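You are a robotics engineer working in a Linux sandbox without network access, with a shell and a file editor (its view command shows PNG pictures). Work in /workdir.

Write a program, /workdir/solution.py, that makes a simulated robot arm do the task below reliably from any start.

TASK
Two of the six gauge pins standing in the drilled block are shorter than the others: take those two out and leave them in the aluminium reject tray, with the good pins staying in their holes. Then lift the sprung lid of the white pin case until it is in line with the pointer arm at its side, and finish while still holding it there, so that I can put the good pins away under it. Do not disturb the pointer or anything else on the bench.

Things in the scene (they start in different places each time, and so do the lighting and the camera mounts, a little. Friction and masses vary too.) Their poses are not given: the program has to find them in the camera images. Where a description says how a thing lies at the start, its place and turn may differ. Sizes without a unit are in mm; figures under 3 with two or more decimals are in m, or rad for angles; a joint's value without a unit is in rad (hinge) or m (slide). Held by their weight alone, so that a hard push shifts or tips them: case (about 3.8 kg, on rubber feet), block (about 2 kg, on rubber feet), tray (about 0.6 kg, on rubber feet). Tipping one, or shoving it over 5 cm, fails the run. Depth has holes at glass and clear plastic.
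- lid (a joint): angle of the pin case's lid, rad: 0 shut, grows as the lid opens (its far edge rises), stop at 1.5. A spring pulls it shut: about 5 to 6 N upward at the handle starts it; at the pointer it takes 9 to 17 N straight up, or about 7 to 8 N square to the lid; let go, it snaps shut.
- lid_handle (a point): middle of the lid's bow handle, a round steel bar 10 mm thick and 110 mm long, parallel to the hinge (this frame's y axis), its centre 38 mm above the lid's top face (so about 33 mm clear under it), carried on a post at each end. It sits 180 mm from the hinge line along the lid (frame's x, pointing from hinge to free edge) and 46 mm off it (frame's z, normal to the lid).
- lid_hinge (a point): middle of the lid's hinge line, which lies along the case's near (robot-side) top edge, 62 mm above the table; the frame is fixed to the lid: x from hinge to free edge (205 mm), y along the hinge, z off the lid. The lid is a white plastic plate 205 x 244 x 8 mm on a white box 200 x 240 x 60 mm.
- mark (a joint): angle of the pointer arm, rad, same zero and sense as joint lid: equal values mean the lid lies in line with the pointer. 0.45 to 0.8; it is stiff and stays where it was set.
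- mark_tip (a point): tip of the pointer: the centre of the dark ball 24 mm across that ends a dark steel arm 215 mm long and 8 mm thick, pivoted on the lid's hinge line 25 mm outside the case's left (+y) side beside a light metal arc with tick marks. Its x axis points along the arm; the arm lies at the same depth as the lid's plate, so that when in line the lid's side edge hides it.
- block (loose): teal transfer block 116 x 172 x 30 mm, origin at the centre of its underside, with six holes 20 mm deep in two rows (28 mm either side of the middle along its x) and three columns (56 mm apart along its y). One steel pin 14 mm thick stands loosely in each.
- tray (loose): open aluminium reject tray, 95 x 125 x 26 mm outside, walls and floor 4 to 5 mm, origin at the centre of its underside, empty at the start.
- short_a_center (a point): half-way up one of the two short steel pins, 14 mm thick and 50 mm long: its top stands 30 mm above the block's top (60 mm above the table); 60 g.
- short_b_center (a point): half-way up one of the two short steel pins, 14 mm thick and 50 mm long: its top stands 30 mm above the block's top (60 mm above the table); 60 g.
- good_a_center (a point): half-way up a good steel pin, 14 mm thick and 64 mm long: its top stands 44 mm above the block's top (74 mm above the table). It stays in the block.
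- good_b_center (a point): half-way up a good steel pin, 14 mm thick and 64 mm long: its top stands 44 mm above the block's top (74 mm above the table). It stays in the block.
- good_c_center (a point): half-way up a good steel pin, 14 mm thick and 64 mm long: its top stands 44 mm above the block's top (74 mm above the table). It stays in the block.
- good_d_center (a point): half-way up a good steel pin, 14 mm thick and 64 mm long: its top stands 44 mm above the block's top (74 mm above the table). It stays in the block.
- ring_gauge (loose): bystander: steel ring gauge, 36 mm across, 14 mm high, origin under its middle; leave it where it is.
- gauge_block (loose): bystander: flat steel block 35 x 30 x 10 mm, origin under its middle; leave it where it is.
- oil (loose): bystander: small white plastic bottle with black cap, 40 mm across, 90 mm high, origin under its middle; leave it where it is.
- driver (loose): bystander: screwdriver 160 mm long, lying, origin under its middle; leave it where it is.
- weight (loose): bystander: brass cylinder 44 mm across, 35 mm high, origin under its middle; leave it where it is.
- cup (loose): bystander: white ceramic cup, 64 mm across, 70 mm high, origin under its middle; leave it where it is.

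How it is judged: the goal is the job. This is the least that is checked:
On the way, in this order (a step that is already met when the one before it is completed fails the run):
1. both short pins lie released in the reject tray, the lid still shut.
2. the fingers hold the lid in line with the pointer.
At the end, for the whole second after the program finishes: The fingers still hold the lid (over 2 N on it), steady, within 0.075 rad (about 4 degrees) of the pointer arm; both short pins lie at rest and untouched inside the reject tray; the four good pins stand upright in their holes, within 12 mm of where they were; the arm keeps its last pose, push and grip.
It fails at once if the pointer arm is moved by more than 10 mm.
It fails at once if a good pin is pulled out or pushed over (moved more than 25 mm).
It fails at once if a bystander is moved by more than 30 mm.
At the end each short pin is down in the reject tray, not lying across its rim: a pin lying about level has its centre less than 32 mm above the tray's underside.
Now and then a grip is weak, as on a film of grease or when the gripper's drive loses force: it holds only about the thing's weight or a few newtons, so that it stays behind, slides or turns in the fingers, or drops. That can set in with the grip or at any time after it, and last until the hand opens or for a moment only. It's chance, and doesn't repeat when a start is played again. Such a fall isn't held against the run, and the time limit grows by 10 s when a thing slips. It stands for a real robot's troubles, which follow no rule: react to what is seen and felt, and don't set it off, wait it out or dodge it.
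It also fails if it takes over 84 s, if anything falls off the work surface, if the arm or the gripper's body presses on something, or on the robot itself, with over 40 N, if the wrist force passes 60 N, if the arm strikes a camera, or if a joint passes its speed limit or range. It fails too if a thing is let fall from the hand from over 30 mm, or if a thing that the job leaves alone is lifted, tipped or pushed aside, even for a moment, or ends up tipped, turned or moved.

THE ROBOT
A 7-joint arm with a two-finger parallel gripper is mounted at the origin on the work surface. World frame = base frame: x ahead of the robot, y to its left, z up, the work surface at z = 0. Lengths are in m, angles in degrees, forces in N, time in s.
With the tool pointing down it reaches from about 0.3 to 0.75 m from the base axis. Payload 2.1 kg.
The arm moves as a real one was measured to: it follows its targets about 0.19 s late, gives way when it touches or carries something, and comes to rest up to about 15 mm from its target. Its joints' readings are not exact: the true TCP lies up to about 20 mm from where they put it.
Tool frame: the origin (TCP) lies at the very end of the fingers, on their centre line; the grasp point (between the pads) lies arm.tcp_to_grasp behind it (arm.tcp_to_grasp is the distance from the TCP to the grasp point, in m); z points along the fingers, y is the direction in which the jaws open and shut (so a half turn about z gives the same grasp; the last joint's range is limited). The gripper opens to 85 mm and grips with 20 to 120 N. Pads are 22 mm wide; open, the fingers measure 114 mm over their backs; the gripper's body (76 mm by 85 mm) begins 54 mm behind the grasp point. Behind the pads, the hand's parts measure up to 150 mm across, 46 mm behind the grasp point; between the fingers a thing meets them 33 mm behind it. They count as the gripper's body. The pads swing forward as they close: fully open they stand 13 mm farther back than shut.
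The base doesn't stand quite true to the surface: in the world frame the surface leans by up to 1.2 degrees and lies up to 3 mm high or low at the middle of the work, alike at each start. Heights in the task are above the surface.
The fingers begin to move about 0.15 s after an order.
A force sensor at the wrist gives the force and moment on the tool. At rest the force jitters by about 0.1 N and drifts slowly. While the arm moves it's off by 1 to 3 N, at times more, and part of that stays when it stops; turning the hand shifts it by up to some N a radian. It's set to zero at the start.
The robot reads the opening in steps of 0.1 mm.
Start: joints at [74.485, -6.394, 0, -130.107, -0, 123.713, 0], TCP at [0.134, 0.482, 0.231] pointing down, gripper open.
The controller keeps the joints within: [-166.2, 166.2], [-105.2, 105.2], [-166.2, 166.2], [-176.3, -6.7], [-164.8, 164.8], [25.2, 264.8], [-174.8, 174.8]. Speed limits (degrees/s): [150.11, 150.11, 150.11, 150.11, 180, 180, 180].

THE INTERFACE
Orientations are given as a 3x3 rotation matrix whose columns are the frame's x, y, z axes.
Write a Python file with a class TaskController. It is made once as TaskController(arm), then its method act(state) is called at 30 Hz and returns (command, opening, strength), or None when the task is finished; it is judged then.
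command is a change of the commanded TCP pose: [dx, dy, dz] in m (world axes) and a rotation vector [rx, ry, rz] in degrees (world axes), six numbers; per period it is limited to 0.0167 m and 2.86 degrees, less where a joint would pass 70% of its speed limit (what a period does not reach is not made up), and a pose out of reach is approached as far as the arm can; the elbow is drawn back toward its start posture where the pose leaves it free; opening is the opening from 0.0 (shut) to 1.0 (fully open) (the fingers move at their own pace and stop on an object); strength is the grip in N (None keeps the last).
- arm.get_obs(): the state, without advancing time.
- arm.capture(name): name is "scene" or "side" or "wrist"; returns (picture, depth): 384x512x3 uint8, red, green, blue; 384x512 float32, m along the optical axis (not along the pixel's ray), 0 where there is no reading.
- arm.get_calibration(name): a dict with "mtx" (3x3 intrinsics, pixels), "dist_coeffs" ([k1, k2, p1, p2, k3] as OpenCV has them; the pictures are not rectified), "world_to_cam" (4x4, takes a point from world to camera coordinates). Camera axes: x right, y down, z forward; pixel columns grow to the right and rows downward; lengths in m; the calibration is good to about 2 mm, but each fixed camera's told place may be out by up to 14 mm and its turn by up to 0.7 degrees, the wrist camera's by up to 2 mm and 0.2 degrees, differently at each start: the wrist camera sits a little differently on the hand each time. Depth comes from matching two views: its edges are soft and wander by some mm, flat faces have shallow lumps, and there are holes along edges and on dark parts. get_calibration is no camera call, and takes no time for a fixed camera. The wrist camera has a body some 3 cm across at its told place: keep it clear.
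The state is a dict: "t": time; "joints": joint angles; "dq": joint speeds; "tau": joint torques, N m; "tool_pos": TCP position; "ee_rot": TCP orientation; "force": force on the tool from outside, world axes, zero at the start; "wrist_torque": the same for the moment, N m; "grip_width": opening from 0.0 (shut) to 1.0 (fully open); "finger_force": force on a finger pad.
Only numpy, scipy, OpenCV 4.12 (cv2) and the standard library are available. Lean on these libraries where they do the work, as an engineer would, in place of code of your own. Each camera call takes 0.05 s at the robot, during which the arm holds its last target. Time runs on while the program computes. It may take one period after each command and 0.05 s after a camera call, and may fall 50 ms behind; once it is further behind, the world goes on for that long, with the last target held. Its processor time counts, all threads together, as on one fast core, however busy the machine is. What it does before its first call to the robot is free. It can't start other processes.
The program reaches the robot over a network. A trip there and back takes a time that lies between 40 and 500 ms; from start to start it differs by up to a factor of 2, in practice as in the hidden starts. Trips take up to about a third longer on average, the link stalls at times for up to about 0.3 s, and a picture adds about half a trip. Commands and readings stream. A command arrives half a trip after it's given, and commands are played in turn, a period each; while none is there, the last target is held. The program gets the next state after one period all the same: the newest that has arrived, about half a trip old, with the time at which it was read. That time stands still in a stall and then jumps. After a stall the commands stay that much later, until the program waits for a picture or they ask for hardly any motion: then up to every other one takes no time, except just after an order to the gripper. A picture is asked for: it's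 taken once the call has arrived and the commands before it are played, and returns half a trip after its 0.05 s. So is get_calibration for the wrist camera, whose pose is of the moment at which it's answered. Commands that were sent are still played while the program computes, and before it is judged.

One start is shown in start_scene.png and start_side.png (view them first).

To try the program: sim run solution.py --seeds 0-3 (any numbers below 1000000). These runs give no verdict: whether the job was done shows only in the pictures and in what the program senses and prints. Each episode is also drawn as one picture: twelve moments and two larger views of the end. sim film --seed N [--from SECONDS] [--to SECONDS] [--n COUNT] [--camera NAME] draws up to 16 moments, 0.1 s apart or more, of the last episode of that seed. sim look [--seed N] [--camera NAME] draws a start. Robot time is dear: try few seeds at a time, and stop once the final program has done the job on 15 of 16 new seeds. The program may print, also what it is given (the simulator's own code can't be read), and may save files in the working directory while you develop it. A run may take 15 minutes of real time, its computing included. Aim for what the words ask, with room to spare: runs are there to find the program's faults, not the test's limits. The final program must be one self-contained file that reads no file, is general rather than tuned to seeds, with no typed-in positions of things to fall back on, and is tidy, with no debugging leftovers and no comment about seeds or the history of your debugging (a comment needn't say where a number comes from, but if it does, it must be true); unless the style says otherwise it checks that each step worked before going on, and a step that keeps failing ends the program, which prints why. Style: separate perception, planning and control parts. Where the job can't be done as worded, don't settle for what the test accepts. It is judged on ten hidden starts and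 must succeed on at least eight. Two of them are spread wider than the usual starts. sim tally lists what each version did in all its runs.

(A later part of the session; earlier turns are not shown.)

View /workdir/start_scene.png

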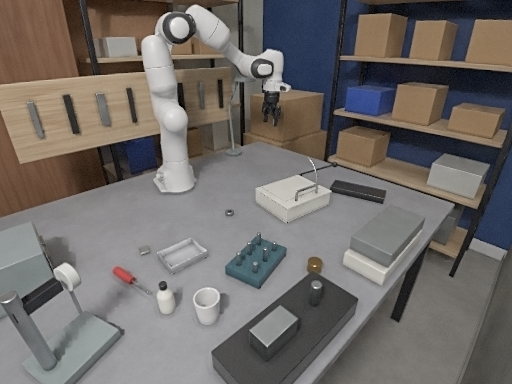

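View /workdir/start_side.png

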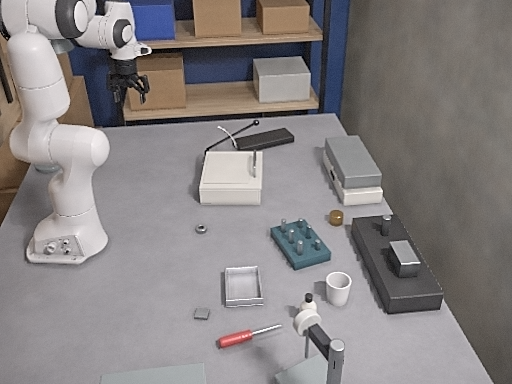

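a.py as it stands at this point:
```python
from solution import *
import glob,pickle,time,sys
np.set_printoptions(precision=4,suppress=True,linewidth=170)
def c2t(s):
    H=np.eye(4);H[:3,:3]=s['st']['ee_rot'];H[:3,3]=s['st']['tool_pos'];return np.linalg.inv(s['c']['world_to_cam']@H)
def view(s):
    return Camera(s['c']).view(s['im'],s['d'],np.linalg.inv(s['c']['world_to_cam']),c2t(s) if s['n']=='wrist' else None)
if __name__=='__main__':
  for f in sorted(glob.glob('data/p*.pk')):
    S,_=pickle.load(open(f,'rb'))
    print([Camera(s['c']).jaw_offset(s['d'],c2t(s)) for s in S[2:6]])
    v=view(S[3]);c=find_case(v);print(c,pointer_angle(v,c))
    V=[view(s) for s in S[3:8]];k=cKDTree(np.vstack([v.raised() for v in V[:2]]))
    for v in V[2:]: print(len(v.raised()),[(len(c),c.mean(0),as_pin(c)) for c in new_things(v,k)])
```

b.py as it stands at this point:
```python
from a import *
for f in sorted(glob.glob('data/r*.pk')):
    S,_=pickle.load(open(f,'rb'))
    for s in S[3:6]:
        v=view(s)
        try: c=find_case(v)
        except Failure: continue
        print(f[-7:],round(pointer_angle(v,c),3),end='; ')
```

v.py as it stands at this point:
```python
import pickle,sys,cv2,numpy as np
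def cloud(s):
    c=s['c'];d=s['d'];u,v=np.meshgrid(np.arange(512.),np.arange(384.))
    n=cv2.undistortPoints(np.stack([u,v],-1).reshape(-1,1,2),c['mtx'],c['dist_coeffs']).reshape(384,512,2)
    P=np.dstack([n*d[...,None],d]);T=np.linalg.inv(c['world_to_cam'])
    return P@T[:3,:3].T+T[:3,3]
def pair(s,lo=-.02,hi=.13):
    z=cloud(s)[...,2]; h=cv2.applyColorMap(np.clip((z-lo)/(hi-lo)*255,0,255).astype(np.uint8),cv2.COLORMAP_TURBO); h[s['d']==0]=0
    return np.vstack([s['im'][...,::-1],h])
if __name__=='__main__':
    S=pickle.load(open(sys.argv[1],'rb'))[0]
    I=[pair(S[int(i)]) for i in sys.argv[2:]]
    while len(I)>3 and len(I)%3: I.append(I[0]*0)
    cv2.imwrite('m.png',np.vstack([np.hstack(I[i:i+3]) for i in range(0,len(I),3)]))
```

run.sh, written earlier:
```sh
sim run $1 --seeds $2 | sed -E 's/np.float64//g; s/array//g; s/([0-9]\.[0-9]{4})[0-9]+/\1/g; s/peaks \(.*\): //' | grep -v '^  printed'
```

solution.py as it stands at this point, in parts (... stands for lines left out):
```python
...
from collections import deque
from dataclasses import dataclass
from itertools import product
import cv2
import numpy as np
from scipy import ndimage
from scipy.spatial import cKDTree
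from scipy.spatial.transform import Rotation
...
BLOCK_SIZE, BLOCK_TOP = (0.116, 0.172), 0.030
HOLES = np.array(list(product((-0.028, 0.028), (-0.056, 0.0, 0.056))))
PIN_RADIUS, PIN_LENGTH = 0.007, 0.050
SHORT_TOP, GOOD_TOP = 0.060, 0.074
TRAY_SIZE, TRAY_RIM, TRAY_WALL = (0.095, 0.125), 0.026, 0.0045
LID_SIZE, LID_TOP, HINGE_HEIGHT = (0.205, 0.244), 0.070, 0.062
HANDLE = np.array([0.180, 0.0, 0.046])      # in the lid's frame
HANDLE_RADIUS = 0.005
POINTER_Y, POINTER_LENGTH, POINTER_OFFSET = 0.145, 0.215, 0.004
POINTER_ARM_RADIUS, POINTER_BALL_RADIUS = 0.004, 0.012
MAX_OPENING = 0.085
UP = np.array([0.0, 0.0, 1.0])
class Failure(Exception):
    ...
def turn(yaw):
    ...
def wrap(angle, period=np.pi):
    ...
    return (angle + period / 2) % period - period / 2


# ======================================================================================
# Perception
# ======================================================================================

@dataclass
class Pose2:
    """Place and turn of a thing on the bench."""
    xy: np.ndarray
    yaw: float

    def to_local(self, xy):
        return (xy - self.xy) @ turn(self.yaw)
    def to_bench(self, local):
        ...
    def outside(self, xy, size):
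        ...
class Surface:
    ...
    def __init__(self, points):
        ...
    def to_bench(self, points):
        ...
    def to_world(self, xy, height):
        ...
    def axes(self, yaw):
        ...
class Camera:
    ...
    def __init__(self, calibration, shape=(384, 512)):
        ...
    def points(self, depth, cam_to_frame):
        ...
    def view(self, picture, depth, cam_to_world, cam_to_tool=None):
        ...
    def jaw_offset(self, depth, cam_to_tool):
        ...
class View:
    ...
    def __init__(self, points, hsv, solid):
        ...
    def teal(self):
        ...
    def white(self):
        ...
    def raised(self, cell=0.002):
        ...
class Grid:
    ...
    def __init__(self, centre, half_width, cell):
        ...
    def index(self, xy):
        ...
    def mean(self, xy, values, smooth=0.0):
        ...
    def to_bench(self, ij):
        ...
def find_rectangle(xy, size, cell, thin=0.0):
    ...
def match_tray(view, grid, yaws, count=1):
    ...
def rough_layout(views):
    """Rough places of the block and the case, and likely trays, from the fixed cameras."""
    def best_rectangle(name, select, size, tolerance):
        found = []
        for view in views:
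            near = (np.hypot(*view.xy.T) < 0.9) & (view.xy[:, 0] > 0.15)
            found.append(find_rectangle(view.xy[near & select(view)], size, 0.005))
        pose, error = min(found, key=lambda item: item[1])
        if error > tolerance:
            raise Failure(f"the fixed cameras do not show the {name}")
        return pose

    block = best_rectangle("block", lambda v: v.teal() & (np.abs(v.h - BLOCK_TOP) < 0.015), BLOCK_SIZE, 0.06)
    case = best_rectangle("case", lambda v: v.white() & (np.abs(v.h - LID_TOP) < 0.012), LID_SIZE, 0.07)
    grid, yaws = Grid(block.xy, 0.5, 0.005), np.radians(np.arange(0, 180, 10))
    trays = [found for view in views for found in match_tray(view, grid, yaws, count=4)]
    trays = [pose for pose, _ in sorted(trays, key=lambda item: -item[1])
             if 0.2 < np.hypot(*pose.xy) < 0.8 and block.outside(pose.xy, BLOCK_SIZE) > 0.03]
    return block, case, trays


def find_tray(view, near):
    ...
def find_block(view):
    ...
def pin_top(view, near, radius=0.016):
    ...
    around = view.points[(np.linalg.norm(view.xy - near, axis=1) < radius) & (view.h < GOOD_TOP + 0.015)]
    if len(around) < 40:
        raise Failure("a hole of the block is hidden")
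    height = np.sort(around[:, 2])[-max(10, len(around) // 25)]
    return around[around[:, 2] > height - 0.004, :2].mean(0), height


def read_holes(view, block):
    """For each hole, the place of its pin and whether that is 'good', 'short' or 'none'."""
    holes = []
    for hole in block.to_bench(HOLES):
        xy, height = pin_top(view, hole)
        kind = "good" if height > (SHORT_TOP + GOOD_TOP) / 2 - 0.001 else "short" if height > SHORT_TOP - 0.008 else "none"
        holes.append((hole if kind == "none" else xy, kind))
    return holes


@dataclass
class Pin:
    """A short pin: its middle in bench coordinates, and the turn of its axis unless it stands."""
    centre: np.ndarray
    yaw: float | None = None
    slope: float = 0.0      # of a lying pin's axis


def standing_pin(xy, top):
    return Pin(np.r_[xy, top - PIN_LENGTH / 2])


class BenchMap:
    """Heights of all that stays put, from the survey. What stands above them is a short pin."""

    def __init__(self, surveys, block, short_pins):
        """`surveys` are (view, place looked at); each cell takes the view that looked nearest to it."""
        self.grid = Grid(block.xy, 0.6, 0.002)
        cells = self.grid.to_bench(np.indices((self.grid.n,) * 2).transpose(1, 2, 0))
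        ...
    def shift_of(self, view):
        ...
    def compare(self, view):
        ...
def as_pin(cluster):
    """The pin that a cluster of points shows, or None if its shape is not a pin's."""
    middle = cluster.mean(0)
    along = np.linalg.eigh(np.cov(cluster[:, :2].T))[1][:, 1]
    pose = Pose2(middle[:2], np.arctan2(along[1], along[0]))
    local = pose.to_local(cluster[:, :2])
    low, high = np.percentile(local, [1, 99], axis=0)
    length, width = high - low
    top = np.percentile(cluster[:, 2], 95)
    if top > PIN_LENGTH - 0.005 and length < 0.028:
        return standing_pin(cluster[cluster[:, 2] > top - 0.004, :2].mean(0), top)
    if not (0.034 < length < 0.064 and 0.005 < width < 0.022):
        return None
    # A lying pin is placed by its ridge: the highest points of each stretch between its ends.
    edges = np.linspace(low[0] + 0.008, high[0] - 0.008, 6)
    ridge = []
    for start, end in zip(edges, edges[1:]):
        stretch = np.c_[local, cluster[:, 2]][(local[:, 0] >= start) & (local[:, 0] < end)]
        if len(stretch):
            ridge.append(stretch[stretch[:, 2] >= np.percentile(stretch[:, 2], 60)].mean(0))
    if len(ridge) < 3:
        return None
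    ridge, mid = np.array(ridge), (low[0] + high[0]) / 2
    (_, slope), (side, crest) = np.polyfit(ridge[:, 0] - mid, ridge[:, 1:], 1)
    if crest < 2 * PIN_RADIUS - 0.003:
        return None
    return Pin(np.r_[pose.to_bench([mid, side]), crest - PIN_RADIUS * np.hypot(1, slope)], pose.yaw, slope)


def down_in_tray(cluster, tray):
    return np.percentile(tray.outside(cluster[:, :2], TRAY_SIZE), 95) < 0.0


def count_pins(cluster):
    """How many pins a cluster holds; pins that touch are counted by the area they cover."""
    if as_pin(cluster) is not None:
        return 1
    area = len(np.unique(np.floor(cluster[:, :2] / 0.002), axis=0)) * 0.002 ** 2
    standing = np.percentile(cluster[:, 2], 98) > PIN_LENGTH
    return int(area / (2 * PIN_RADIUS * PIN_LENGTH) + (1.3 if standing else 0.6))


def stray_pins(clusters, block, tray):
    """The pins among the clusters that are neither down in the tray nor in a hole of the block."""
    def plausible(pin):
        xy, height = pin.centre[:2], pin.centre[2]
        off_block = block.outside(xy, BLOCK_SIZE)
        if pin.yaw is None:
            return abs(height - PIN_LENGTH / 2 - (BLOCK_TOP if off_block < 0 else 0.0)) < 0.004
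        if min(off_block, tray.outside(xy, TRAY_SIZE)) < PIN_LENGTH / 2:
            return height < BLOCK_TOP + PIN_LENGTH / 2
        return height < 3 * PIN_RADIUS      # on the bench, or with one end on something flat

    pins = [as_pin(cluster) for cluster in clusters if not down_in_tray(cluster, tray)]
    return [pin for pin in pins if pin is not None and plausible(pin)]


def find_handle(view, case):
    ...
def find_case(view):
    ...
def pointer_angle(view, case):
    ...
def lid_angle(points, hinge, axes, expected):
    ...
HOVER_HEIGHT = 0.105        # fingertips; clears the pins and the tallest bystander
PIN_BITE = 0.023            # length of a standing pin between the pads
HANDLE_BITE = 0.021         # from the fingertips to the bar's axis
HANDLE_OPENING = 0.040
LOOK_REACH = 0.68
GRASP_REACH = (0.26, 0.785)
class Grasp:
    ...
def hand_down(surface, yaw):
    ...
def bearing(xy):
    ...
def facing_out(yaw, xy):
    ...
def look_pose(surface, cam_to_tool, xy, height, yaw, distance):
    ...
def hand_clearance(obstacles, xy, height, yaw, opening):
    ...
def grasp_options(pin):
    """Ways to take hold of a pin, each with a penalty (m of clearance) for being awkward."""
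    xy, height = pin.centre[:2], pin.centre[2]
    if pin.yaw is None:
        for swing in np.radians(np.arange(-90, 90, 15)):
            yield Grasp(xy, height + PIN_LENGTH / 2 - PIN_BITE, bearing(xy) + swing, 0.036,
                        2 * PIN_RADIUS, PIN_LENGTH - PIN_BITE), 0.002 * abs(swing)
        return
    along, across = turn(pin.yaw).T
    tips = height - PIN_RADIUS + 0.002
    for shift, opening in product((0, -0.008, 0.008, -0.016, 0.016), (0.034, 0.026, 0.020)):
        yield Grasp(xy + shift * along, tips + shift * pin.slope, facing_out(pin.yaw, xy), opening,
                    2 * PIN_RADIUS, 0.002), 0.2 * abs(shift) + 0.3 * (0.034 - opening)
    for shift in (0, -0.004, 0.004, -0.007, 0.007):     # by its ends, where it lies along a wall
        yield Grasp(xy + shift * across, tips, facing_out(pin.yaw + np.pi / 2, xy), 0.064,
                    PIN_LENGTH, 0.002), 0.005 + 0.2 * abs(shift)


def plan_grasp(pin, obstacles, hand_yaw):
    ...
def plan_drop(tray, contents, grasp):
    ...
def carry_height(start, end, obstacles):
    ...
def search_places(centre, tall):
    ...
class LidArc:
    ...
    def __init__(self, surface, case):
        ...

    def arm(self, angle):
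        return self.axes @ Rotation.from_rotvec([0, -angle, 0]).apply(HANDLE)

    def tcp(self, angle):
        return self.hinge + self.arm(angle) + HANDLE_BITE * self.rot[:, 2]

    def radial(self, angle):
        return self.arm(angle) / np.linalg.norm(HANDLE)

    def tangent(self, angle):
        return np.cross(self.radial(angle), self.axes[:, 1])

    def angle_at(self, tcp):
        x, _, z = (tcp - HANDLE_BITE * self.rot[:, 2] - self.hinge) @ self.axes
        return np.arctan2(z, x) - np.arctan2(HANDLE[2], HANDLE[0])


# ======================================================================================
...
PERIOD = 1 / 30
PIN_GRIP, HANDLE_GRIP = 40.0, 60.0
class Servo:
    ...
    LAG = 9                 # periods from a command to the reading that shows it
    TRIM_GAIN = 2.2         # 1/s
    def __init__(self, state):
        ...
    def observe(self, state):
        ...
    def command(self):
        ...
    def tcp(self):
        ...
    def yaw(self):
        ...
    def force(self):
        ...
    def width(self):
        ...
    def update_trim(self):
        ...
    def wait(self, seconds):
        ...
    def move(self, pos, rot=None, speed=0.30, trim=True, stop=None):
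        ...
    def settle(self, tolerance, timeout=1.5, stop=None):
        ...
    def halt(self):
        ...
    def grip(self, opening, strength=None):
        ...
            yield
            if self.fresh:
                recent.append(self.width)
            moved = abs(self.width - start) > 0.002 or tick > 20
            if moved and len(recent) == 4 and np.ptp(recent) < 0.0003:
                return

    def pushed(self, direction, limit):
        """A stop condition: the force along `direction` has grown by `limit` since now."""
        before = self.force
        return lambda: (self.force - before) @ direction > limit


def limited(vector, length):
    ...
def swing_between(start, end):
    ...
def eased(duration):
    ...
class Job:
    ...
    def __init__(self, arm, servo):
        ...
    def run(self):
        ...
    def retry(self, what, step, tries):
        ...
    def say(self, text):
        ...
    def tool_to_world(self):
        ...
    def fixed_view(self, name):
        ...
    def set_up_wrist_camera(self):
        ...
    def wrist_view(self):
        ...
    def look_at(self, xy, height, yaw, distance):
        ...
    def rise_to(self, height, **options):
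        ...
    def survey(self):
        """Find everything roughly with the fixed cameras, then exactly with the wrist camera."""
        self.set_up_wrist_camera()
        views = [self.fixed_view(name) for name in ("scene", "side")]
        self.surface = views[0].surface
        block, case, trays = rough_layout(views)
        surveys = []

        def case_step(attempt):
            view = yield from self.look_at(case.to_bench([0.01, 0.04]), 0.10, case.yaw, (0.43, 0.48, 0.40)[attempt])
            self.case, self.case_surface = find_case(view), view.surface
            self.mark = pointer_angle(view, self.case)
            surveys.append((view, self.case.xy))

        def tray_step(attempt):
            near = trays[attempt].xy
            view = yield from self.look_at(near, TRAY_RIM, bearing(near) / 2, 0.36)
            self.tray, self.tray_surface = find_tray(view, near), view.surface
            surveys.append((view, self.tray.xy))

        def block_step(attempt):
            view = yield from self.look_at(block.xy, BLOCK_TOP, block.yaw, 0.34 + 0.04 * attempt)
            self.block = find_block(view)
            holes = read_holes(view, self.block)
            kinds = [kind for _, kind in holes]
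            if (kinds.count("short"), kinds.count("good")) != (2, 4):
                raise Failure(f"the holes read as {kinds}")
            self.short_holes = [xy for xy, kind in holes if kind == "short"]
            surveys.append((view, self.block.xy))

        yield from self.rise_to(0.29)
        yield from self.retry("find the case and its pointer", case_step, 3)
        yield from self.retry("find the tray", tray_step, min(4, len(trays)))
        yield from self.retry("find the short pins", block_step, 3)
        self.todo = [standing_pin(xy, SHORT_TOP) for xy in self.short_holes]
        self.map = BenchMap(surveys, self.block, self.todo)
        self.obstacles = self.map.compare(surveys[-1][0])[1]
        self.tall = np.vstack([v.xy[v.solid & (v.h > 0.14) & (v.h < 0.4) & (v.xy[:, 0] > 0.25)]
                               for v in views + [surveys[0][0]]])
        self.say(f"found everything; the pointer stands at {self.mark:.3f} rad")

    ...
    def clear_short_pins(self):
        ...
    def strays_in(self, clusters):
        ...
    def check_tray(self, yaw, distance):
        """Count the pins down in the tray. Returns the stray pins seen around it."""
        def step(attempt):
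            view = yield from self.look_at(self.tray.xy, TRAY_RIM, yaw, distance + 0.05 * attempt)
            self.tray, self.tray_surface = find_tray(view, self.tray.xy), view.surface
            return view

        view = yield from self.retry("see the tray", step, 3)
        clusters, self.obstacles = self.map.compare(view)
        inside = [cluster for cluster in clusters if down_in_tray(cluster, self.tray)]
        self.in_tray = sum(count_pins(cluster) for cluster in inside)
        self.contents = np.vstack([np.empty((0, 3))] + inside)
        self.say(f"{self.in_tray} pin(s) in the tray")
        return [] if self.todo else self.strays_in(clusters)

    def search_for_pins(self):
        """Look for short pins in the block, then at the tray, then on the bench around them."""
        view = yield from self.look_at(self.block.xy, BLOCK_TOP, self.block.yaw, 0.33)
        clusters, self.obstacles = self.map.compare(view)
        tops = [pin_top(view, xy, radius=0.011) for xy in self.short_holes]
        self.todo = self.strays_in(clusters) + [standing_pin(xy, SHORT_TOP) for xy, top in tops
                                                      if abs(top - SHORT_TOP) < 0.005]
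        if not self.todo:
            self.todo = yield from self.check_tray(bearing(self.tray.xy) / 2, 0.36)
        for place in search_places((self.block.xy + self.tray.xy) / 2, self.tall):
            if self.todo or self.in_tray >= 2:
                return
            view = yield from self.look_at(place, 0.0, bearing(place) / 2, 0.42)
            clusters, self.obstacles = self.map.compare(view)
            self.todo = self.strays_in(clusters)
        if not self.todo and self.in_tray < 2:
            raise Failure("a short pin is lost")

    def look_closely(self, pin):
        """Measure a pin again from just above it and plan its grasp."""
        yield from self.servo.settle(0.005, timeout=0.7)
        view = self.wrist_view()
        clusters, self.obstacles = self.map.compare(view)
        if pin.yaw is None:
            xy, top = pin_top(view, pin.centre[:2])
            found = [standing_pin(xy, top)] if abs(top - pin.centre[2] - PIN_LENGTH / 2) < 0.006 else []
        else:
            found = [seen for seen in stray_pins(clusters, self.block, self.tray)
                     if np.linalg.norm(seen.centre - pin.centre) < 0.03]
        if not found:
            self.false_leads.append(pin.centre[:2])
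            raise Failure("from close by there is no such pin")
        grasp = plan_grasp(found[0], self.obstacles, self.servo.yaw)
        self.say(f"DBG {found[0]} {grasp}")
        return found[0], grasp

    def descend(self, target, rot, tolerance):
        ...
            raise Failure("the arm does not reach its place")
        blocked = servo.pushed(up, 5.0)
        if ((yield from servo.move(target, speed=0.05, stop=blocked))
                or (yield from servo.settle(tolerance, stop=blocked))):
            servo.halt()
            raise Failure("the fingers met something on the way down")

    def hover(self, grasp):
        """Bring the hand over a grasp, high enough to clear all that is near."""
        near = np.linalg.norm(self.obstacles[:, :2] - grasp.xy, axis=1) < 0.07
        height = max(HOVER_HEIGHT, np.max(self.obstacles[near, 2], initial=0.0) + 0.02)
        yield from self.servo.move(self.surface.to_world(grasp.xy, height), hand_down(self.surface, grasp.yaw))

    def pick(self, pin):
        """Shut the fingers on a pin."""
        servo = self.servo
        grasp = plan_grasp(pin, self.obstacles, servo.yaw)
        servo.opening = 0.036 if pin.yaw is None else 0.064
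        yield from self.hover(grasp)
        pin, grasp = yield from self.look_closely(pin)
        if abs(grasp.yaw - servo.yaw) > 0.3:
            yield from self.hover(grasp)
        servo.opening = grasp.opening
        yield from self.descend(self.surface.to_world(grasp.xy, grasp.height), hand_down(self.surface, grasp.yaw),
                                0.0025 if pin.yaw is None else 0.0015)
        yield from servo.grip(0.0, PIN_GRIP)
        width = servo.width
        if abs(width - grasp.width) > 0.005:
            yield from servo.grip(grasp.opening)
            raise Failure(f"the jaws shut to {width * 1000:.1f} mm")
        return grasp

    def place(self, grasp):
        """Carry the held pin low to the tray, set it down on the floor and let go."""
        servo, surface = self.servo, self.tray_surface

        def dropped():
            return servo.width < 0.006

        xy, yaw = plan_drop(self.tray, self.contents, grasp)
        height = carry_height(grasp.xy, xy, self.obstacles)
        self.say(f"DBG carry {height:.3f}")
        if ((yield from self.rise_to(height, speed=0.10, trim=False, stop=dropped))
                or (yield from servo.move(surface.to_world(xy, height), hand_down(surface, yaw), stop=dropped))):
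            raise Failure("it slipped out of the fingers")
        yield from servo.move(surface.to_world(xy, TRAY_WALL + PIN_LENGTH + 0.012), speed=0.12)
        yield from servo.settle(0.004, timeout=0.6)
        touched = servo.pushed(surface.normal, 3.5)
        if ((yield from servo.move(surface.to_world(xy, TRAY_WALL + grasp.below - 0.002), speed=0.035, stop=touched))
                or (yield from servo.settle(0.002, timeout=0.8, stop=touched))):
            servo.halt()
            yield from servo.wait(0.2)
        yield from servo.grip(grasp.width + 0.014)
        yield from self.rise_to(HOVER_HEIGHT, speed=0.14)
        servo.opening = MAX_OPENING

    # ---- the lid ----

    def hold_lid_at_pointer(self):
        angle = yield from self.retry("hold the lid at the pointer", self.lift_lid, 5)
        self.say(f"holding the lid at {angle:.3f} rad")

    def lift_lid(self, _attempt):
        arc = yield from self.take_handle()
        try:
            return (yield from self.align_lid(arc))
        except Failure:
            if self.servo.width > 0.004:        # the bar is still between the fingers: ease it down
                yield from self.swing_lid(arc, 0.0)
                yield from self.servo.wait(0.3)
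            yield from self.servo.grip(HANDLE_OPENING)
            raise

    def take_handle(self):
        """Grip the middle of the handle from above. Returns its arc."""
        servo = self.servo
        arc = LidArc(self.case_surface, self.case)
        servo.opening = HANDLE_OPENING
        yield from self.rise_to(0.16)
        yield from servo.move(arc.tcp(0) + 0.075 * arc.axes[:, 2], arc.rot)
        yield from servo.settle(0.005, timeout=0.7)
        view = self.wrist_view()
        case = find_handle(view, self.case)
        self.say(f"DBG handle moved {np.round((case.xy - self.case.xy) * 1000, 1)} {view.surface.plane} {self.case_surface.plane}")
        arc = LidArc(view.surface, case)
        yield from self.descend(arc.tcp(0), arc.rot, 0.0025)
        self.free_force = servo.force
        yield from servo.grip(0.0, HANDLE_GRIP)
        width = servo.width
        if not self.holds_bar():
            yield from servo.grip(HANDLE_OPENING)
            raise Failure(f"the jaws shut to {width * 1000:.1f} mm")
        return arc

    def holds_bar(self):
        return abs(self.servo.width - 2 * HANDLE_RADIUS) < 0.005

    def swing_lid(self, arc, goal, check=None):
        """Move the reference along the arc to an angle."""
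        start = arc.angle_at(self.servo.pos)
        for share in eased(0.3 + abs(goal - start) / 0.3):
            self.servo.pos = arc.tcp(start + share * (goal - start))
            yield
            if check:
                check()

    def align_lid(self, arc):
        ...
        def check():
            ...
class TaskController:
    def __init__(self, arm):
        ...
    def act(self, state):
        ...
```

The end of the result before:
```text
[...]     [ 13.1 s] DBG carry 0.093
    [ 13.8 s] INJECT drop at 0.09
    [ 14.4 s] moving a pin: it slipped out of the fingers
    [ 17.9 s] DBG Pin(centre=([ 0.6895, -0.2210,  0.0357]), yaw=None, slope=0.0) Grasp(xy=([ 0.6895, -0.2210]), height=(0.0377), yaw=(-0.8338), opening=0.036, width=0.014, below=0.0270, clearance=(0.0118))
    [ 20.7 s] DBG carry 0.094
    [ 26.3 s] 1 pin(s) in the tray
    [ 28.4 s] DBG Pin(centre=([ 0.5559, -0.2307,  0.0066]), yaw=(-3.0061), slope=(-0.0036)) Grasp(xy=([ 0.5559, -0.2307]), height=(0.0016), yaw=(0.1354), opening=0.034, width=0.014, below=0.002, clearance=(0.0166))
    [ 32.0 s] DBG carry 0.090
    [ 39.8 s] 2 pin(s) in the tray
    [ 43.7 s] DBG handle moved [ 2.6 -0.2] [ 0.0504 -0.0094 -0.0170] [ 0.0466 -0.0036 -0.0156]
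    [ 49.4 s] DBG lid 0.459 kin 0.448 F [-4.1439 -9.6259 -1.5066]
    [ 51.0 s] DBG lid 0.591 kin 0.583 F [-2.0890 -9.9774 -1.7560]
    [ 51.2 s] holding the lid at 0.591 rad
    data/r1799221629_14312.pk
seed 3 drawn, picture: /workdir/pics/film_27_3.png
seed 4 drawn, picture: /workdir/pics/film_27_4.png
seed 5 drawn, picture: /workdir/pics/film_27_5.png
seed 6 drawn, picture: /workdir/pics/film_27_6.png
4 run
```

```bash
cd /workdir; cat > b.py <<'E'
from a import *
I=[]
for f in sys.argv[1:]:
    S,_=pickle.load(open(f,'rb'));V=[view(s) for s in S[3:-4]]
    c=find_case(V[0]);tr=find_tray(V[1],rough_layout([view(s) for s in S[1:3]])[2][0].xy);b=find_block(V[2]);P=[standing_pin(x,.06) for x,k in read_holes(V[2],b) if k=='short']
    M=BenchMap([(V[0],c.xy),(V[1],tr.xy),(V[2],b.xy)],b,P);print(f)
    for i,v in enumerate(V[3:]):
        C,o=M.compare(v)
        print(i+6,round(S[i+6]['st']['t'],1),M.shift_of(v))
        for k in C:
            if down_in_tray(k,tr) or stray_pins([k],b,tr): print('    ',len(k),len(np.unique(np.floor(k[:, :2] / 0.002), axis=0))*4,k.mean(0),k[:,2].max().round(3),down_in_tray(k,tr),count_pins(k),as_pin(k))
E
OMP_NUM_THREADS=1 python3 b.py data/r*14311.pk data/r*14312.pk data/r*14310.pk | sed -E 's/np.float64//g; s/array//g; s/([0-9]\.[0-9]{4})[0-9]+/\1/g'; python3 v.py data/r*14311.pk 11 13 20
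```

View /workdir/m.png

```text
data/r1799221629_14311.pk
6 9.7 [0. 0.]
7 15.7 [-0.002  0.002]
8 17.4 [ 0.    -0.002]
9 27.3 [ 0.    -0.004]
     46 96 [ 0.4224 -0.1833  0.0537] 0.055 True 1 Pin(centre=([ 0.4224, -0.1834,  0.0298]), yaw=None, slope=0.0)
     298 604 [ 0.5201 -0.1516  0.0118] 0.015 False 1 Pin(centre=([ 0.5219, -0.1518,  0.0067]), yaw=(-2.5616), slope=(-0.0163))
10 29.7 [-0.002 -0.004]
     63 120 [ 0.4256 -0.1854  0.0535] 0.055 True 1 Pin(centre=([ 0.4258, -0.1853,  0.0298]), yaw=None, slope=0.0)
     295 612 [ 0.5226 -0.1525  0.0121] 0.015 False 1 Pin(centre=([ 0.5236, -0.1519,  0.0064]), yaw=(-2.6098), slope=(0.0358))
11 41.1 [-0.002  0.   ]
     376 732 [ 0.4179 -0.2201  0.0222] 0.055 True 1 Pin(centre=([ 0.4186, -0.2166,  0.0157]), yaw=(1.3704), slope=(0.7590))
12 44.1 [-0.002  0.   ]
13 46.0 [0.002 0.002]
     353 764 [ 0.4133 -0.2184  0.0219] 0.055 True 2 None
14 48.2 [0.    0.006]
     270 140 [ 0.8135 -0.3907  0.0258] 0.052 False 1 Pin(centre=([ 0.8136, -0.3972,  0.0213]), yaw=None, slope=0.0)
15 50.0 [0.004 0.004]
     279 652 [ 0.4096 -0.2269  0.0158] 0.02 True 1 Pin(centre=([ 0.4094, -0.2266,  0.0106]), yaw=(1.4302), slope=(0.0075))
     37 64 [ 0.4153 -0.1908  0.0472] 0.054 True 1 Pin(centre=([ 0.4163, -0.1912,  0.0293]), yaw=None, slope=0.0)
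16 52.2 [-0.002  0.002]
     167 76 [ 0.8163 -0.3001  0.03  ] 0.053 False 1 Pin(centre=([ 0.8154, -0.2991,  0.0249]), yaw=None, slope=0.0)
17 54.7 [0.    0.006]
     87 216 [ 0.4148 -0.2199  0.0166] 0.021 True 0 None
     115 108 [ 0.4254 -0.1774  0.0399] 0.055 True 1 Pin(centre=([ 0.425 , -0.1801,  0.0297]), yaw=None, slope=0.0)
18 57.9 [0.006 0.006]
     355 656 [ 0.4097 -0.2239  0.0182] 0.041 True 1 Pin(centre=([ 0.4088, -0.2252,  0.0107]), yaw=(1.4075), slope=(0.0059))
19 59.9 [-0.004 -0.008]
20 63.1 [-0.002  0.002]
21 65.0 [0.002 0.002]
     322 676 [ 0.4128 -0.2197  0.021 ] 0.055 True 1 Pin(centre=([ 0.4133, -0.2165,  0.0107]), yaw=(1.4020), slope=(-0.0396))
22 67.7 [-0.006 -0.002]
data/r1799221629_14312.pk
6 10.1 [ 0.    -0.004]
7 16.4 [-0.002  0.   ]
8 18.2 [ 0.    -0.002]
     339 628 [ 0.5575 -0.2271  0.0124] 0.016 False 1 Pin(centre=([ 0.5577, -0.2272,  0.0071]), yaw=(-2.9558), slope=(-0.0104))
9 26.5 [ 0.    -0.002]
     62 120 [ 0.4694 -0.2353  0.0544] 0.056 True 1 Pin(centre=([ 0.4694, -0.2352,  0.0311]), yaw=None, slope=0.0)
     316 656 [ 0.5548 -0.2315  0.012 ] 0.015 False 1 Pin(centre=([ 0.5559, -0.2317,  0.0065]), yaw=(-2.9569), slope=(0.0195))
10 28.5 [-0.002 -0.002]
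     63 124 [ 0.4703 -0.2354  0.0543] 0.057 True 1 Pin(centre=([ 0.4702, -0.2354,  0.0311]), yaw=None, slope=0.0)
     308 640 [ 0.5544 -0.2318  0.0123] 0.015 False 1 Pin(centre=([ 0.5564, -0.2312,  0.0067]), yaw=(-3.0129), slope=(0.0121))
11 39.9 [ 0.    -0.002]
     45 92 [ 0.4686 -0.235   0.0542] 0.057 True 1 Pin(centre=([ 0.4686, -0.235 ,  0.0306]), yaw=None, slope=0.0)
     342 672 [ 0.477  -0.2839  0.0164] 0.02 True 1 Pin(centre=([ 0.4772, -0.2841,  0.0112]), yaw=(1.6929), slope=(0.0125))
12 43.8 [-0.002 -0.004]
data/r1799221629_14310.pk
6 10.5 [-0.002  0.002]
7 17.2 [0. 0.]
8 18.6 [0.    0.002]
9 28.6 [ 0.    -0.002]
     40 80 [ 0.3984 -0.2419  0.0538] 0.056 True 1 Pin(centre=([ 0.3984, -0.2419,  0.0298]), yaw=None, slope=0.0)
     295 588 [ 0.4867 -0.2086  0.0118] 0.015 False 1 Pin(centre=([ 0.4886, -0.209 ,  0.0066]), yaw=(1.5988), slope=(0.0213))
     388 268 [ 0.5528 -0.1248  0.0208] 0.032 False 1 Pin(centre=([ 0.5533, -0.1249,  0.0207]), yaw=(1.8883), slope=(0.0181))
10 30.9 [ 0.    -0.002]
     151 124 [ 0.4045 -0.2322  0.0411] 0.056 True 1 Pin(centre=([ 0.4028, -0.2345,  0.0295]), yaw=None, slope=0.0)
     311 628 [ 0.4908 -0.2016  0.0126] 0.015 False 1 Pin(centre=([ 0.4908, -0.2029,  0.0069]), yaw=(1.6038), slope=(0.0077))
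11 41.8 [ 0.    -0.004]
     319 624 [ 0.3953 -0.2811  0.0165] 0.02 True 1 Pin(centre=([ 0.3961, -0.2826,  0.0112]), yaw=(1.5798), slope=(0.0072))
     57 116 [ 0.4003 -0.2397  0.0539] 0.057 True 1 Pin(centre=([ 0.4   , -0.2398,  0.0305]), yaw=None, slope=0.0)
12 45.8 [-0.002 -0.004]
```

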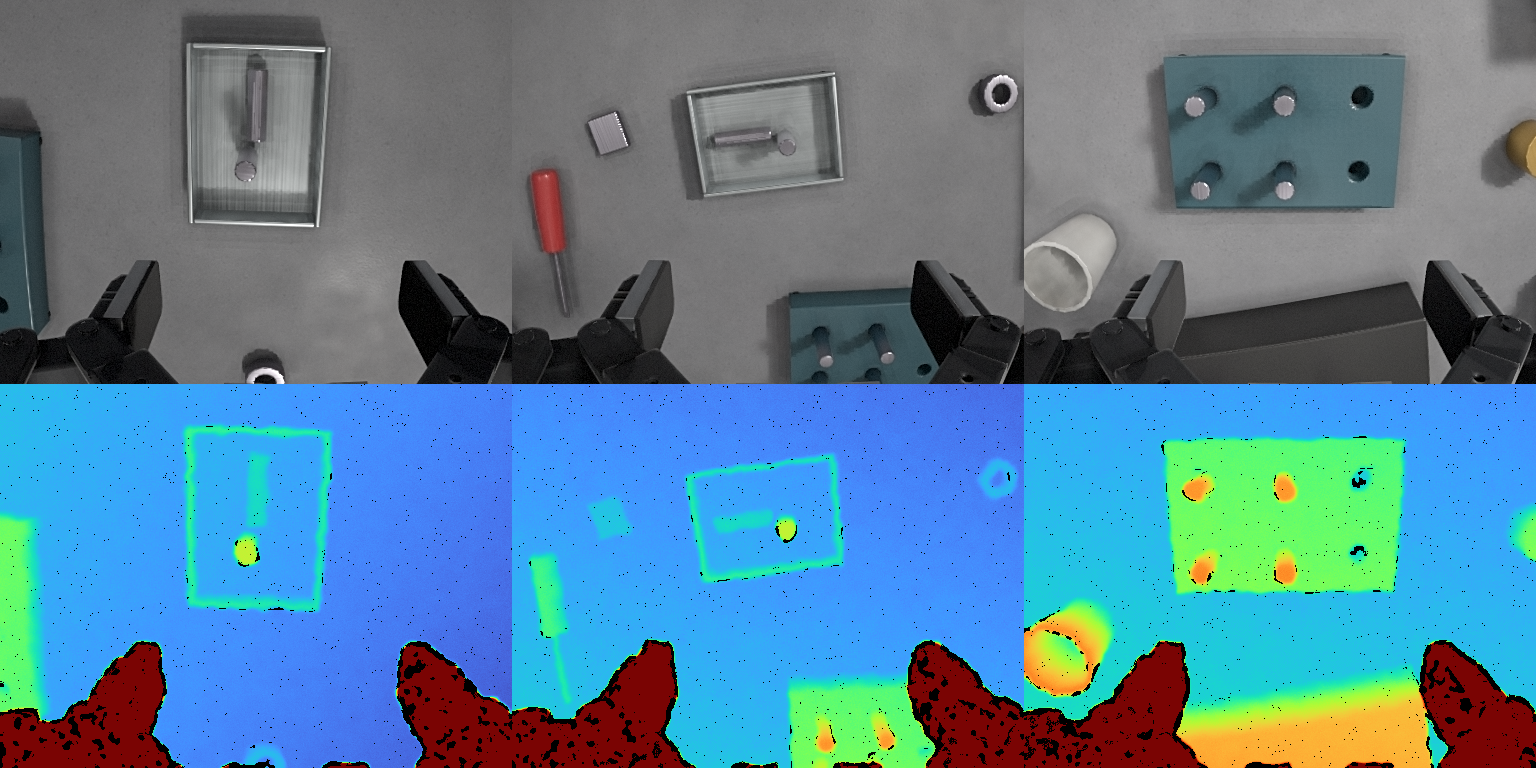

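```bash
cd /workdir; python3 - <<'E'
def rep(a,b,n=1):
    global s
    assert s.count(a)>=1,a
    s=s.replace(a,b)
s=open('part1.py').read()
rep("""    if top > PIN_LENGTH - 0.005 and length < 0.028:
        return standing_pin(cluster[cluster[:, 2] > top - 0.004, :2].mean(0), top)
    if not (0.034 < length < 0.064 and 0.005 < width < 0.022):""","""    if length < 0.026:
        cap = cluster[:, 2] > top - 0.005
        return standing_pin(cluster[cap, :2].mean(0), top) if cap.mean() > 0.25 else None
    if not 0.005 < width < 0.022:""")
rep("""    if crest < 2 * PIN_RADIUS - 0.003:
        return None""","""    on_crest = np.abs(cluster[:, 2] - crest - slope * (local[:, 0] - mid)) < 0.008 * np.hypot(1, slope)
    if crest < 2 * PIN_RADIUS - 0.003 or on_crest.mean() < 0.7 or not 0.034 < length * np.hypot(1, slope) < 0.066:
        return None""")
a=s.index("def count_pins("); b=s.index("def stray_pins")
s=s[:a]+'''def count_pins(points):
    """How many pins these points in the tray show: standing ones by their tops, others by area."""
    count = 0
    while np.sum(points[:, 2] > PIN_LENGTH) >= 10:
        tops = points[points[:, 2] > PIN_LENGTH, :2]
        top = tops[np.linalg.norm(tops - tops[0], axis=1) < 2 * PIN_RADIUS].mean(0)
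        points = points[np.linalg.norm(points[:, :2] - top, axis=1) > 0.012]
        count += 1
    area = len(np.unique(np.floor(points[:, :2] / 0.002), axis=0)) * 0.002 ** 2
    return count + int(area / (2 * PIN_RADIUS * PIN_LENGTH) + 0.62)


'''+s[b:]
rep("""    grid, yaws = Grid(block.xy, 0.5""","""    case.yaw = wrap(case.yaw, np.pi / 2)        # too nearly square to tell its sides apart from afar
    grid, yaws = Grid(block.xy, 0.5""")
rep("    slope: float = 0.0      # of a lying pin's axis","    slope: float = 0.0      # of a lying pin's axis\n    in_hole: bool = False")
rep("""def standing_pin(xy, top):
    return Pin(np.r_[xy, top - PIN_LENGTH / 2])
""","""def standing_pin(xy, top, in_hole=False):
    return Pin(np.r_[xy, top - PIN_LENGTH / 2], in_hole=in_hole)


def short_pin_at(view, hole, radius):
    \"\"\"The short pin that stands in a hole, or None.\"\"\"
    xy, top = pin_top(view, hole, radius)
    return standing_pin(xy, top, in_hole=True) if abs(top - SHORT_TOP) < 0.005 else None
""")
a=s.index("def read_holes("); b=s.index("@dataclass\nclass Pin")
s=s[:a]+s[b:]
rep("class BenchMap:",'''def find_short_pins(view, block):
    """The two short pins, having checked that the other four holes hold good ones."""
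    tops = [pin_top(view, hole) for hole in block.to_bench(HOLES)]
    heights = np.sort([top for _, top in tops])
    if np.abs(heights - ([SHORT_TOP] * 2 + [GOOD_TOP] * 4)).max() > 0.0055:
        raise Failure(f"the pins' tops read {np.round(heights * 1000)} mm")
    return [standing_pin(xy, SHORT_TOP, in_hole=True) for xy, top in tops if top <= heights[1]]


class BenchMap:''')
open('part1.py','w').write(s)

s=open('part2.py').read()
rep("""            holes = read_holes(view, self.block)
            kinds = [kind for _, kind in holes]
            if (kinds.count("short"), kinds.count("good")) != (2, 4):
                raise Failure(f"the holes read as {kinds}")
            self.short_holes = [xy for xy, kind in holes if kind == "short"]
""","""            self.todo = find_short_pins(view, self.block)
""")
rep("self.todo = [standing_pin(xy, SHORT_TOP) for xy in self.short_holes]","self.short_holes = [pin.centre[:2] for pin in self.todo]")
rep("""        tops = [pin_top(view, xy, radius=0.011) for xy in self.short_holes]
        self.todo = self.strays_in(clusters) + [standing_pin(xy, SHORT_TOP) for xy, top in tops
                                                      if abs(top - SHORT_TOP) < 0.005]
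""","""        in_holes = [short_pin_at(view, hole, 0.011) for hole in self.short_holes]
        self.todo = [pin for pin in in_holes if pin is not None] + self.strays_in(clusters)
""")
rep("""        if pin.yaw is None:
            xy, top = pin_top(view, pin.centre[:2])
            found = [standing_pin(xy, top)] if abs(top - pin.centre[2] - PIN_LENGTH / 2) < 0.006 else []
        else:
            found = [seen for seen in stray_pins(clusters, self.block, self.tray)
                     if np.linalg.norm(seen.centre - pin.centre) < 0.03]
        if not found:""","""        if pin.in_hole:
            found = short_pin_at(view, pin.centre[:2], 0.016)
        else:
            found = next((seen for seen in stray_pins(clusters, self.block, self.tray)
                          if np.linalg.norm(seen.centre - pin.centre) < 0.03), None)
        if found is None:""")
rep("found[0]","found")
rep('raise Failure("from close by there is no such pin")','raise Failure(f"from close by there is no pin at {np.round(pin.centre, 3)}")')
rep("""        self.in_tray = sum(count_pins(cluster) for cluster in inside)
        self.contents = np.vstack([np.empty((0, 3))] + inside)
""","""        self.contents = np.vstack([np.empty((0, 3))] + inside)
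        self.in_tray = count_pins(self.contents)
""")
rep("""        yield from servo.grip(0.0, PIN_GRIP)
        width = servo.width
        if abs(width - grasp.width) > 0.005:
            yield from servo.grip(grasp.opening)
            raise Failure(f"the jaws shut to {width * 1000:.1f} mm")
        return grasp
""","""        yield from self.take_hold(grasp.width, PIN_GRIP)
        return grasp
""")
rep("""        yield from servo.grip(0.0, HANDLE_GRIP)
        width = servo.width
        if not self.holds_bar():
            yield from servo.grip(HANDLE_OPENING)
            raise Failure(f"the jaws shut to {width * 1000:.1f} mm")
        return arc

    def holds_bar(self):
        return abs(self.servo.width - 2 * HANDLE_RADIUS) < 0.005
""","""        yield from self.take_hold(2 * HANDLE_RADIUS, HANDLE_GRIP)
        return arc
""")
rep("    def hover(self, grasp):",'''    def take_hold(self, width, strength):
        """Shut the jaws on a thing of this width, gripping anew if the grip feels weak."""
        servo, opening = self.servo, self.servo.opening
        for _ in range(3):
            yield from servo.grip(0.0, strength)
            yield from servo.wait(0.07)
            if servo.holds(width):
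                return
            shut_to, force = servo.width, servo.state["finger_force"]
            self.say(f"the jaws shut to {shut_to * 1000:.1f} mm with {force:.0f} N")
            yield from servo.grip(opening)
            if abs(shut_to - width) > 0.005:
                break
        raise Failure("no firm grip")

    def hover(self, grasp):''')
rep("    def pushed(self",'''    def holds(self, width):
        """Whether the jaws press firmly on a thing of this width."""
        return abs(self.width - width) < 0.005 and self.state["finger_force"] > 0.3 * self.strength

    def pushed(self''')
rep("""        touched = servo.pushed(surface.normal, 3.5)
        if ((yield from servo.move(surface.to_world(xy, TRAY_WALL + grasp.below - 0.002), speed=0.035, stop=touched))
                or (yield from servo.settle(0.002, timeout=0.8, stop=touched))):
            servo.halt()
            yield from servo.wait(0.2)
""","""        touched = servo.pushed(surface.normal, 5.0)
        if not (yield from servo.move(surface.to_world(xy, TRAY_WALL + grasp.below - 0.002), speed=0.04, stop=touched)):
            yield from servo.settle(0.003, timeout=0.9, stop=touched)
        if np.linalg.norm(servo.tcp - servo.pos) > 0.005:       # it touched early: stop pressing
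            servo.halt()
            yield from servo.wait(0.3)
""")
a=s.index("    def lift_lid("); b=s.index("    def take_handle")
s=s[:a]+'''    def lift_lid(self, _attempt):
        arc = yield from self.take_handle()
        try:
            return (yield from self.align_lid(arc))
        except Failure:
            # While the bar is still between the fingers, ease the lid down before letting go.
            if not (yield from self.swing_lid(arc, 0.0, stop=lambda: self.servo.width < 0.004)):
                yield from self.servo.wait(0.4)
            yield from self.servo.grip(HANDLE_OPENING)
            raise

'''+s[b:]
a=s.index("    def swing_lid("); b=s.index("class TaskController")
s=s[:a]+'''    def swing_lid(self, arc, goal, stop, pause=0.0):
        """Move along the arc to an angle and pause there. Returns True if `stop()` cut it short."""
        start = arc.angle_at(self.servo.pos)
        for share in np.r_[eased(0.3 + abs(goal - start) / 0.35), np.ones(round(pause / PERIOD))]:
            if stop():
                return True
            self.servo.pos = arc.tcp(start + share * (goal - start))
            yield
        return stop()

    def align_lid(self, arc):
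        """Raise the lid until the wrist camera shows it at the pointer's angle. Returns its angle.

        The arm gives way to the spring, so the goal is moved on by what is still missing.
        """
        servo, goal = self.servo, self.mark

        def trouble():
            return not servo.holds(2 * HANDLE_RADIUS) or np.linalg.norm(servo.force - self.free_force) > 30

        for _ in range(5):
            if (yield from self.swing_lid(arc, goal, trouble, pause=0.7)):
                break
            depth = self.arm.capture("wrist")[1]
            points = self.wrist.points(depth, self.tool_to_world() @ self.cam_to_tool)[depth > 0]
            yield
            if trouble():
                break
            angle = lid_angle(points, arc.hinge, arc.axes, self.mark)
            self.say(f"DBG lid {angle:.3f} kin {arc.angle_at(servo.tcp):.3f}")
            if arc.angle_at(servo.tcp) - angle > 0.06:
                raise Failure("the handle has slid toward the fingertips")
            if abs(angle - self.mark) < 0.02:
                return angle
            goal += 1.05 * (self.mark - angle)
        else:
            raise Failure("the lid does not come to rest at the pointer")
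        raise Failure(f"the hold went wrong: jaws at {servo.width * 1000:.1f} mm with {servo.state['finger_force']:.0f} N, "
                      f"wrist force {np.linalg.norm(servo.force - self.free_force):.0f} N")


'''+s[b:]
rep('''    def radial(self, angle):
        return self.arm(angle) / np.linalg.norm(HANDLE)

    def tangent(self, angle):
        return np.cross(self.radial(angle), self.axes[:, 1])

''','')
open('part2.py','w').write(s)
E
cat > inject.py <<'E'

_place=Job.place;_align=Job.align_lid
_rng=np.random.default_rng()
def _wrap(self,g,at,name):
    k=0
    while True:
        try: next(g)
        except StopIteration as e: return e.value
        k+=1
        if k==at: self.servo.opening=OPEN[name]; self.say(f'INJECT {name} at {at/30:.2f}')
        if k==at+7: self.servo.opening=0.0
        yield
OPEN=dict(pin=.02,lid=.085)
def place(self,grasp):
    self.n=getattr(self,'n',0)+1
    return (yield from _wrap(self,_place(self,grasp),int(30*_rng.uniform(FLO,FHI)) if self.n==NTH else -99,'pin'))
def align(self,arc):
    self.m=getattr(self,'m',0)+1
    return (yield from _wrap(self,_align(self,arc),int(30*_rng.uniform(1,3.5)) if self.m==1 and LID else -99,'lid'))
Job.place=place;Job.align_lid=align
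E
cat > mk.sh <<'E'
cat part1.py part2.py > solution.py; cat solution.py logwrap.py > dev.py; (cat solution.py; echo "FLO,FHI,NTH,LID=${1:-0},${2:-0.8},${3:-1},${4:-0}"; cat inject.py logwrap.py) > drop.py
E
sh mk.sh 0.55 1.0 2 1; sh run.sh drop.py 7-10 | sed -E 's/Grasp\(xy=[^)]*\)//'
```

```text
seed 7: ran (57.63 s, 1.09 s of it while the program computed)
  {'wrist_N': 13.62, 'joint_speed': 0.47}
    [  7.5 s] found everything; the pointer stands at 0.683 rad
    [  8.9 s] DBG Pin(centre=([ 0.5449, -0.0813  ,  0.0357]), yaw=None, slope=0.0, in_hole=True) , height=(0.0377), yaw=(0.3753), opening=0.036, width=0.014, below=0.0270, clearance=(0.0122))
    [ 11.7 s] DBG carry 0.135
    [ 18.7 s] 1 pin(s) in the tray
    [ 20.6 s] DBG Pin(centre=([ 0.5841, -0.1526,  0.0356]), yaw=None, slope=0.0, in_hole=True) , height=(0.0376), yaw=(0.5297), opening=0.036, width=0.014, below=0.0270, clearance=(0.0174))
    [ 23.4 s] DBG carry 0.136
    [ 24.0 s] INJECT pin at 0.70
    [ 24.6 s] moving a pin: it slipped out of the fingers
    [ 27.4 s] DBG Pin(centre=([ 0.5953, -0.1570,  0.0557]), yaw=None, slope=0.0, in_hole=False) , height=(0.0577), yaw=(-0.2579), opening=0.036, width=0.014, below=0.0270, clearance=(0.0159))
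    [ 30.0 s] DBG carry 0.136
    [ 36.2 s] 2 pin(s) in the tray
    [ 39.0 s] DBG handle moved [ 0.4 -0. ] [ 0.0468 -0.0067 -0.0145] [ 0.0486 -0.0014 -0.0148]
    [ 43.1 s] INJECT lid at 1.03
    [ 45.2 s] hold the lid at the pointer: the hold went wrong: jaws at 44.7 mm with 0 N, wrist force 6 N
    [ 46.5 s] DBG handle moved [-0.7  0.1] [ 0.0467 -0.0031 -0.0147 ] [ 0.0486 -0.0014 -0.0148]
    [ 54.5 s] DBG lid 0.582 kin 0.570
    [ 56.0 s] DBG lid 0.677 kin 0.668
    [ 56.0 s] holding the lid at 0.677 rad
    data/r1799221888_18890.pk
seed 8: ran (62.84 s, 1.17 s of it while the program computed)
  {'wrist_N': 10.58, 'joint_speed': 0.45}
    [  7.3 s] found everything; the pointer stands at 0.556 rad
    [  9.1 s] DBG Pin(centre=([ 0.6891, -0.1788,  0.0356]), yaw=None, slope=0.0, in_hole=True) , height=(0.0376), yaw=(-0.2539), opening=0.036, width=0.014, below=0.0270, clearance=(0.0115))
    [ 11.9 s] DBG carry 0.093
    [ 17.5 s] 1 pin(s) in the tray
    [ 19.4 s] DBG Pin(centre=([ 0.7008, -0.0528 ,  0.0354 ]), yaw=None, slope=0.0, in_hole=True) , height=(0.0374), yaw=(-0.3371), opening=0.036, width=0.014, below=0.0270, clearance=(0.0149))
    [ 22.6 s] DBG carry 0.136
    [ 23.2 s] INJECT pin at 0.57
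    [ 23.8 s] moving a pin: it slipped out of the fingers
    [ 26.9 s] DBG Pin(centre=([ 0.6784, -0.0498,  0.0370]), yaw=(3.0189), slope=(0.0018), in_hole=False) , height=(0.0320), yaw=(-0.1226), opening=0.034, width=0.014, below=0.002, clearance=(0.0157))
    [ 30.1 s] DBG carry 0.135
    [ 38.5 s] 2 pin(s) in the tray
    [ 42.6 s] DBG handle moved [1.2 0.1] [ 0.0469 -0.0084 -0.0128] [ 0.0466  0.0011 -0.0135]
    [ 48.0 s] INJECT lid at 2.50
    [ 51.3 s] hold the lid at the pointer: the hold went wrong: jaws at 23.5 mm with 2 N, wrist force 9 N
    [ 52.7 s] DBG handle moved [-1.  -0.1] [ 0.0463 -0.0034 -0.0120] [ 0.0466  0.0011 -0.0135]
    [ 59.5 s] DBG lid 0.431 kin 0.428
    [ 61.1 s] DBG lid 0.555 kin 0.554
    [ 61.1 s] holding the lid at 0.555 rad
    data/r1799221887_18893.pk
seed 9: ran (61.26 s, 1.12 s of it while the program computed)
  {'wrist_N': 10.96, 'joint_speed': 0.5}
    [  7.5 s] found everything; the pointer stands at 0.721 rad
    [  9.2 s] DBG Pin(centre=([ 0.5528, -0.1135,  0.0352 ]), yaw=None, slope=0.0, in_hole=True) , height=(0.0372), yaw=(0.3209), opening=0.036, width=0.014, below=0.0270, clearance=(0.0131))
    [ 11.9 s] DBG carry 0.093
    [ 18.1 s] 1 pin(s) in the tray
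    [ 20.3 s] DBG Pin(centre=([ 0.5728, -0.0011,  0.0351]), yaw=None, slope=0.0, in_hole=True) , height=(0.0371), yaw=(0.5216), opening=0.036, width=0.014, below=0.0270, clearance=(0.0135))
    [ 23.0 s] DBG carry 0.135
    [ 23.7 s] INJECT pin at 0.73
    [ 24.2 s] moving a pin: it slipped out of the fingers
    [ 26.9 s] DBG Pin(centre=([ 0.5799, -0.0010,  0.0558]), yaw=None, slope=0.0, in_hole=False) , height=(0.0578), yaw=(-0.0018), opening=0.036, width=0.014, below=0.0270, clearance=(0.0154))
    [ 30.1 s] DBG carry 0.135
    [ 36.5 s] 2 pin(s) in the tray
    [ 39.2 s] DBG handle moved [3.2 0.2] [ 0.0501 -0.0115 -0.0146] [ 0.0438 -0.0013 -0.0107]
    [ 45.1 s] INJECT lid at 2.83
    [ 48.7 s] hold the lid at the pointer: the hold went wrong: jaws at 12.6 mm with 3 N, wrist force 9 N
    [ 50.2 s] DBG handle moved [1.2 0.1] [ 0.0483 -0.0072 -0.0127] [ 0.0438 -0.0013 -0.0107]
    [ 58.1 s] DBG lid 0.596 kin 0.604
    [ 59.7 s] DBG lid 0.720 kin 0.728
    [ 59.7 s] holding the lid at 0.720 rad
    data/r1799221887_18892.pk
seed 10: ran (42.43 s, 1.57 s of it while the program computed)
  {'wrist_N': 8.76, 'joint_speed': 0.49}
    [  7.6 s] found everything; the pointer stands at 0.535 rad
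    [  9.0 s] DBG Pin(centre=([ 0.6159, -0.2158,  0.0357]), yaw=None, slope=0.0, in_hole=True) , height=(0.0377), yaw=(-0.8605), opening=0.036, width=0.014, below=0.0270, clearance=(0.0194))
    [ 11.7 s] DBG carry 0.093
    [ 17.3 s] 1 pin(s) in the tray
    [ 19.3 s] DBG Pin(centre=([ 0.6649, -0.2794 ,  0.0356 ]), yaw=None, slope=0.0, in_hole=True) , height=(0.0376), yaw=(-0.9214), opening=0.036, width=0.014, below=0.0270, clearance=(0.0167))
    [ 22.4 s] DBG carry 0.093
    [ 23.0 s] INJECT pin at 0.70
    [ 23.6 s] moving a pin: it slipped out of the fingers
    [ 27.5 s] DBG Pin(centre=([ 0.6484, -0.2651,  0.0372]), yaw=(2.2712), slope=(0.0087), in_hole=False) , height=(0.0322), yaw=(0.7004), opening=0.064, width=0.05, below=0.002, clearance=(0.0199))
    [ 30.9 s] DBG carry 0.105
    [ 38.2 s] see the tray: the tray is not where it was expected
    [ 39.5 s] see the tray: the tray is not where it was expected
    [ 40.6 s] see the tray: the tray is not where it was expected
    Giving up: could not see the tray in 3 tries (the tray is not where it was expected)
    data/r1799221887_18894.pk
seed 7 drawn, picture: /workdir/pics/film_31_7.png
seed 8 drawn, picture: /workdir/pics/film_31_8.png
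seed 9 drawn, picture: /workdir/pics/film_31_9.png
seed 10 drawn, picture: /workdir/pics/film_31_10.png
4 run
```

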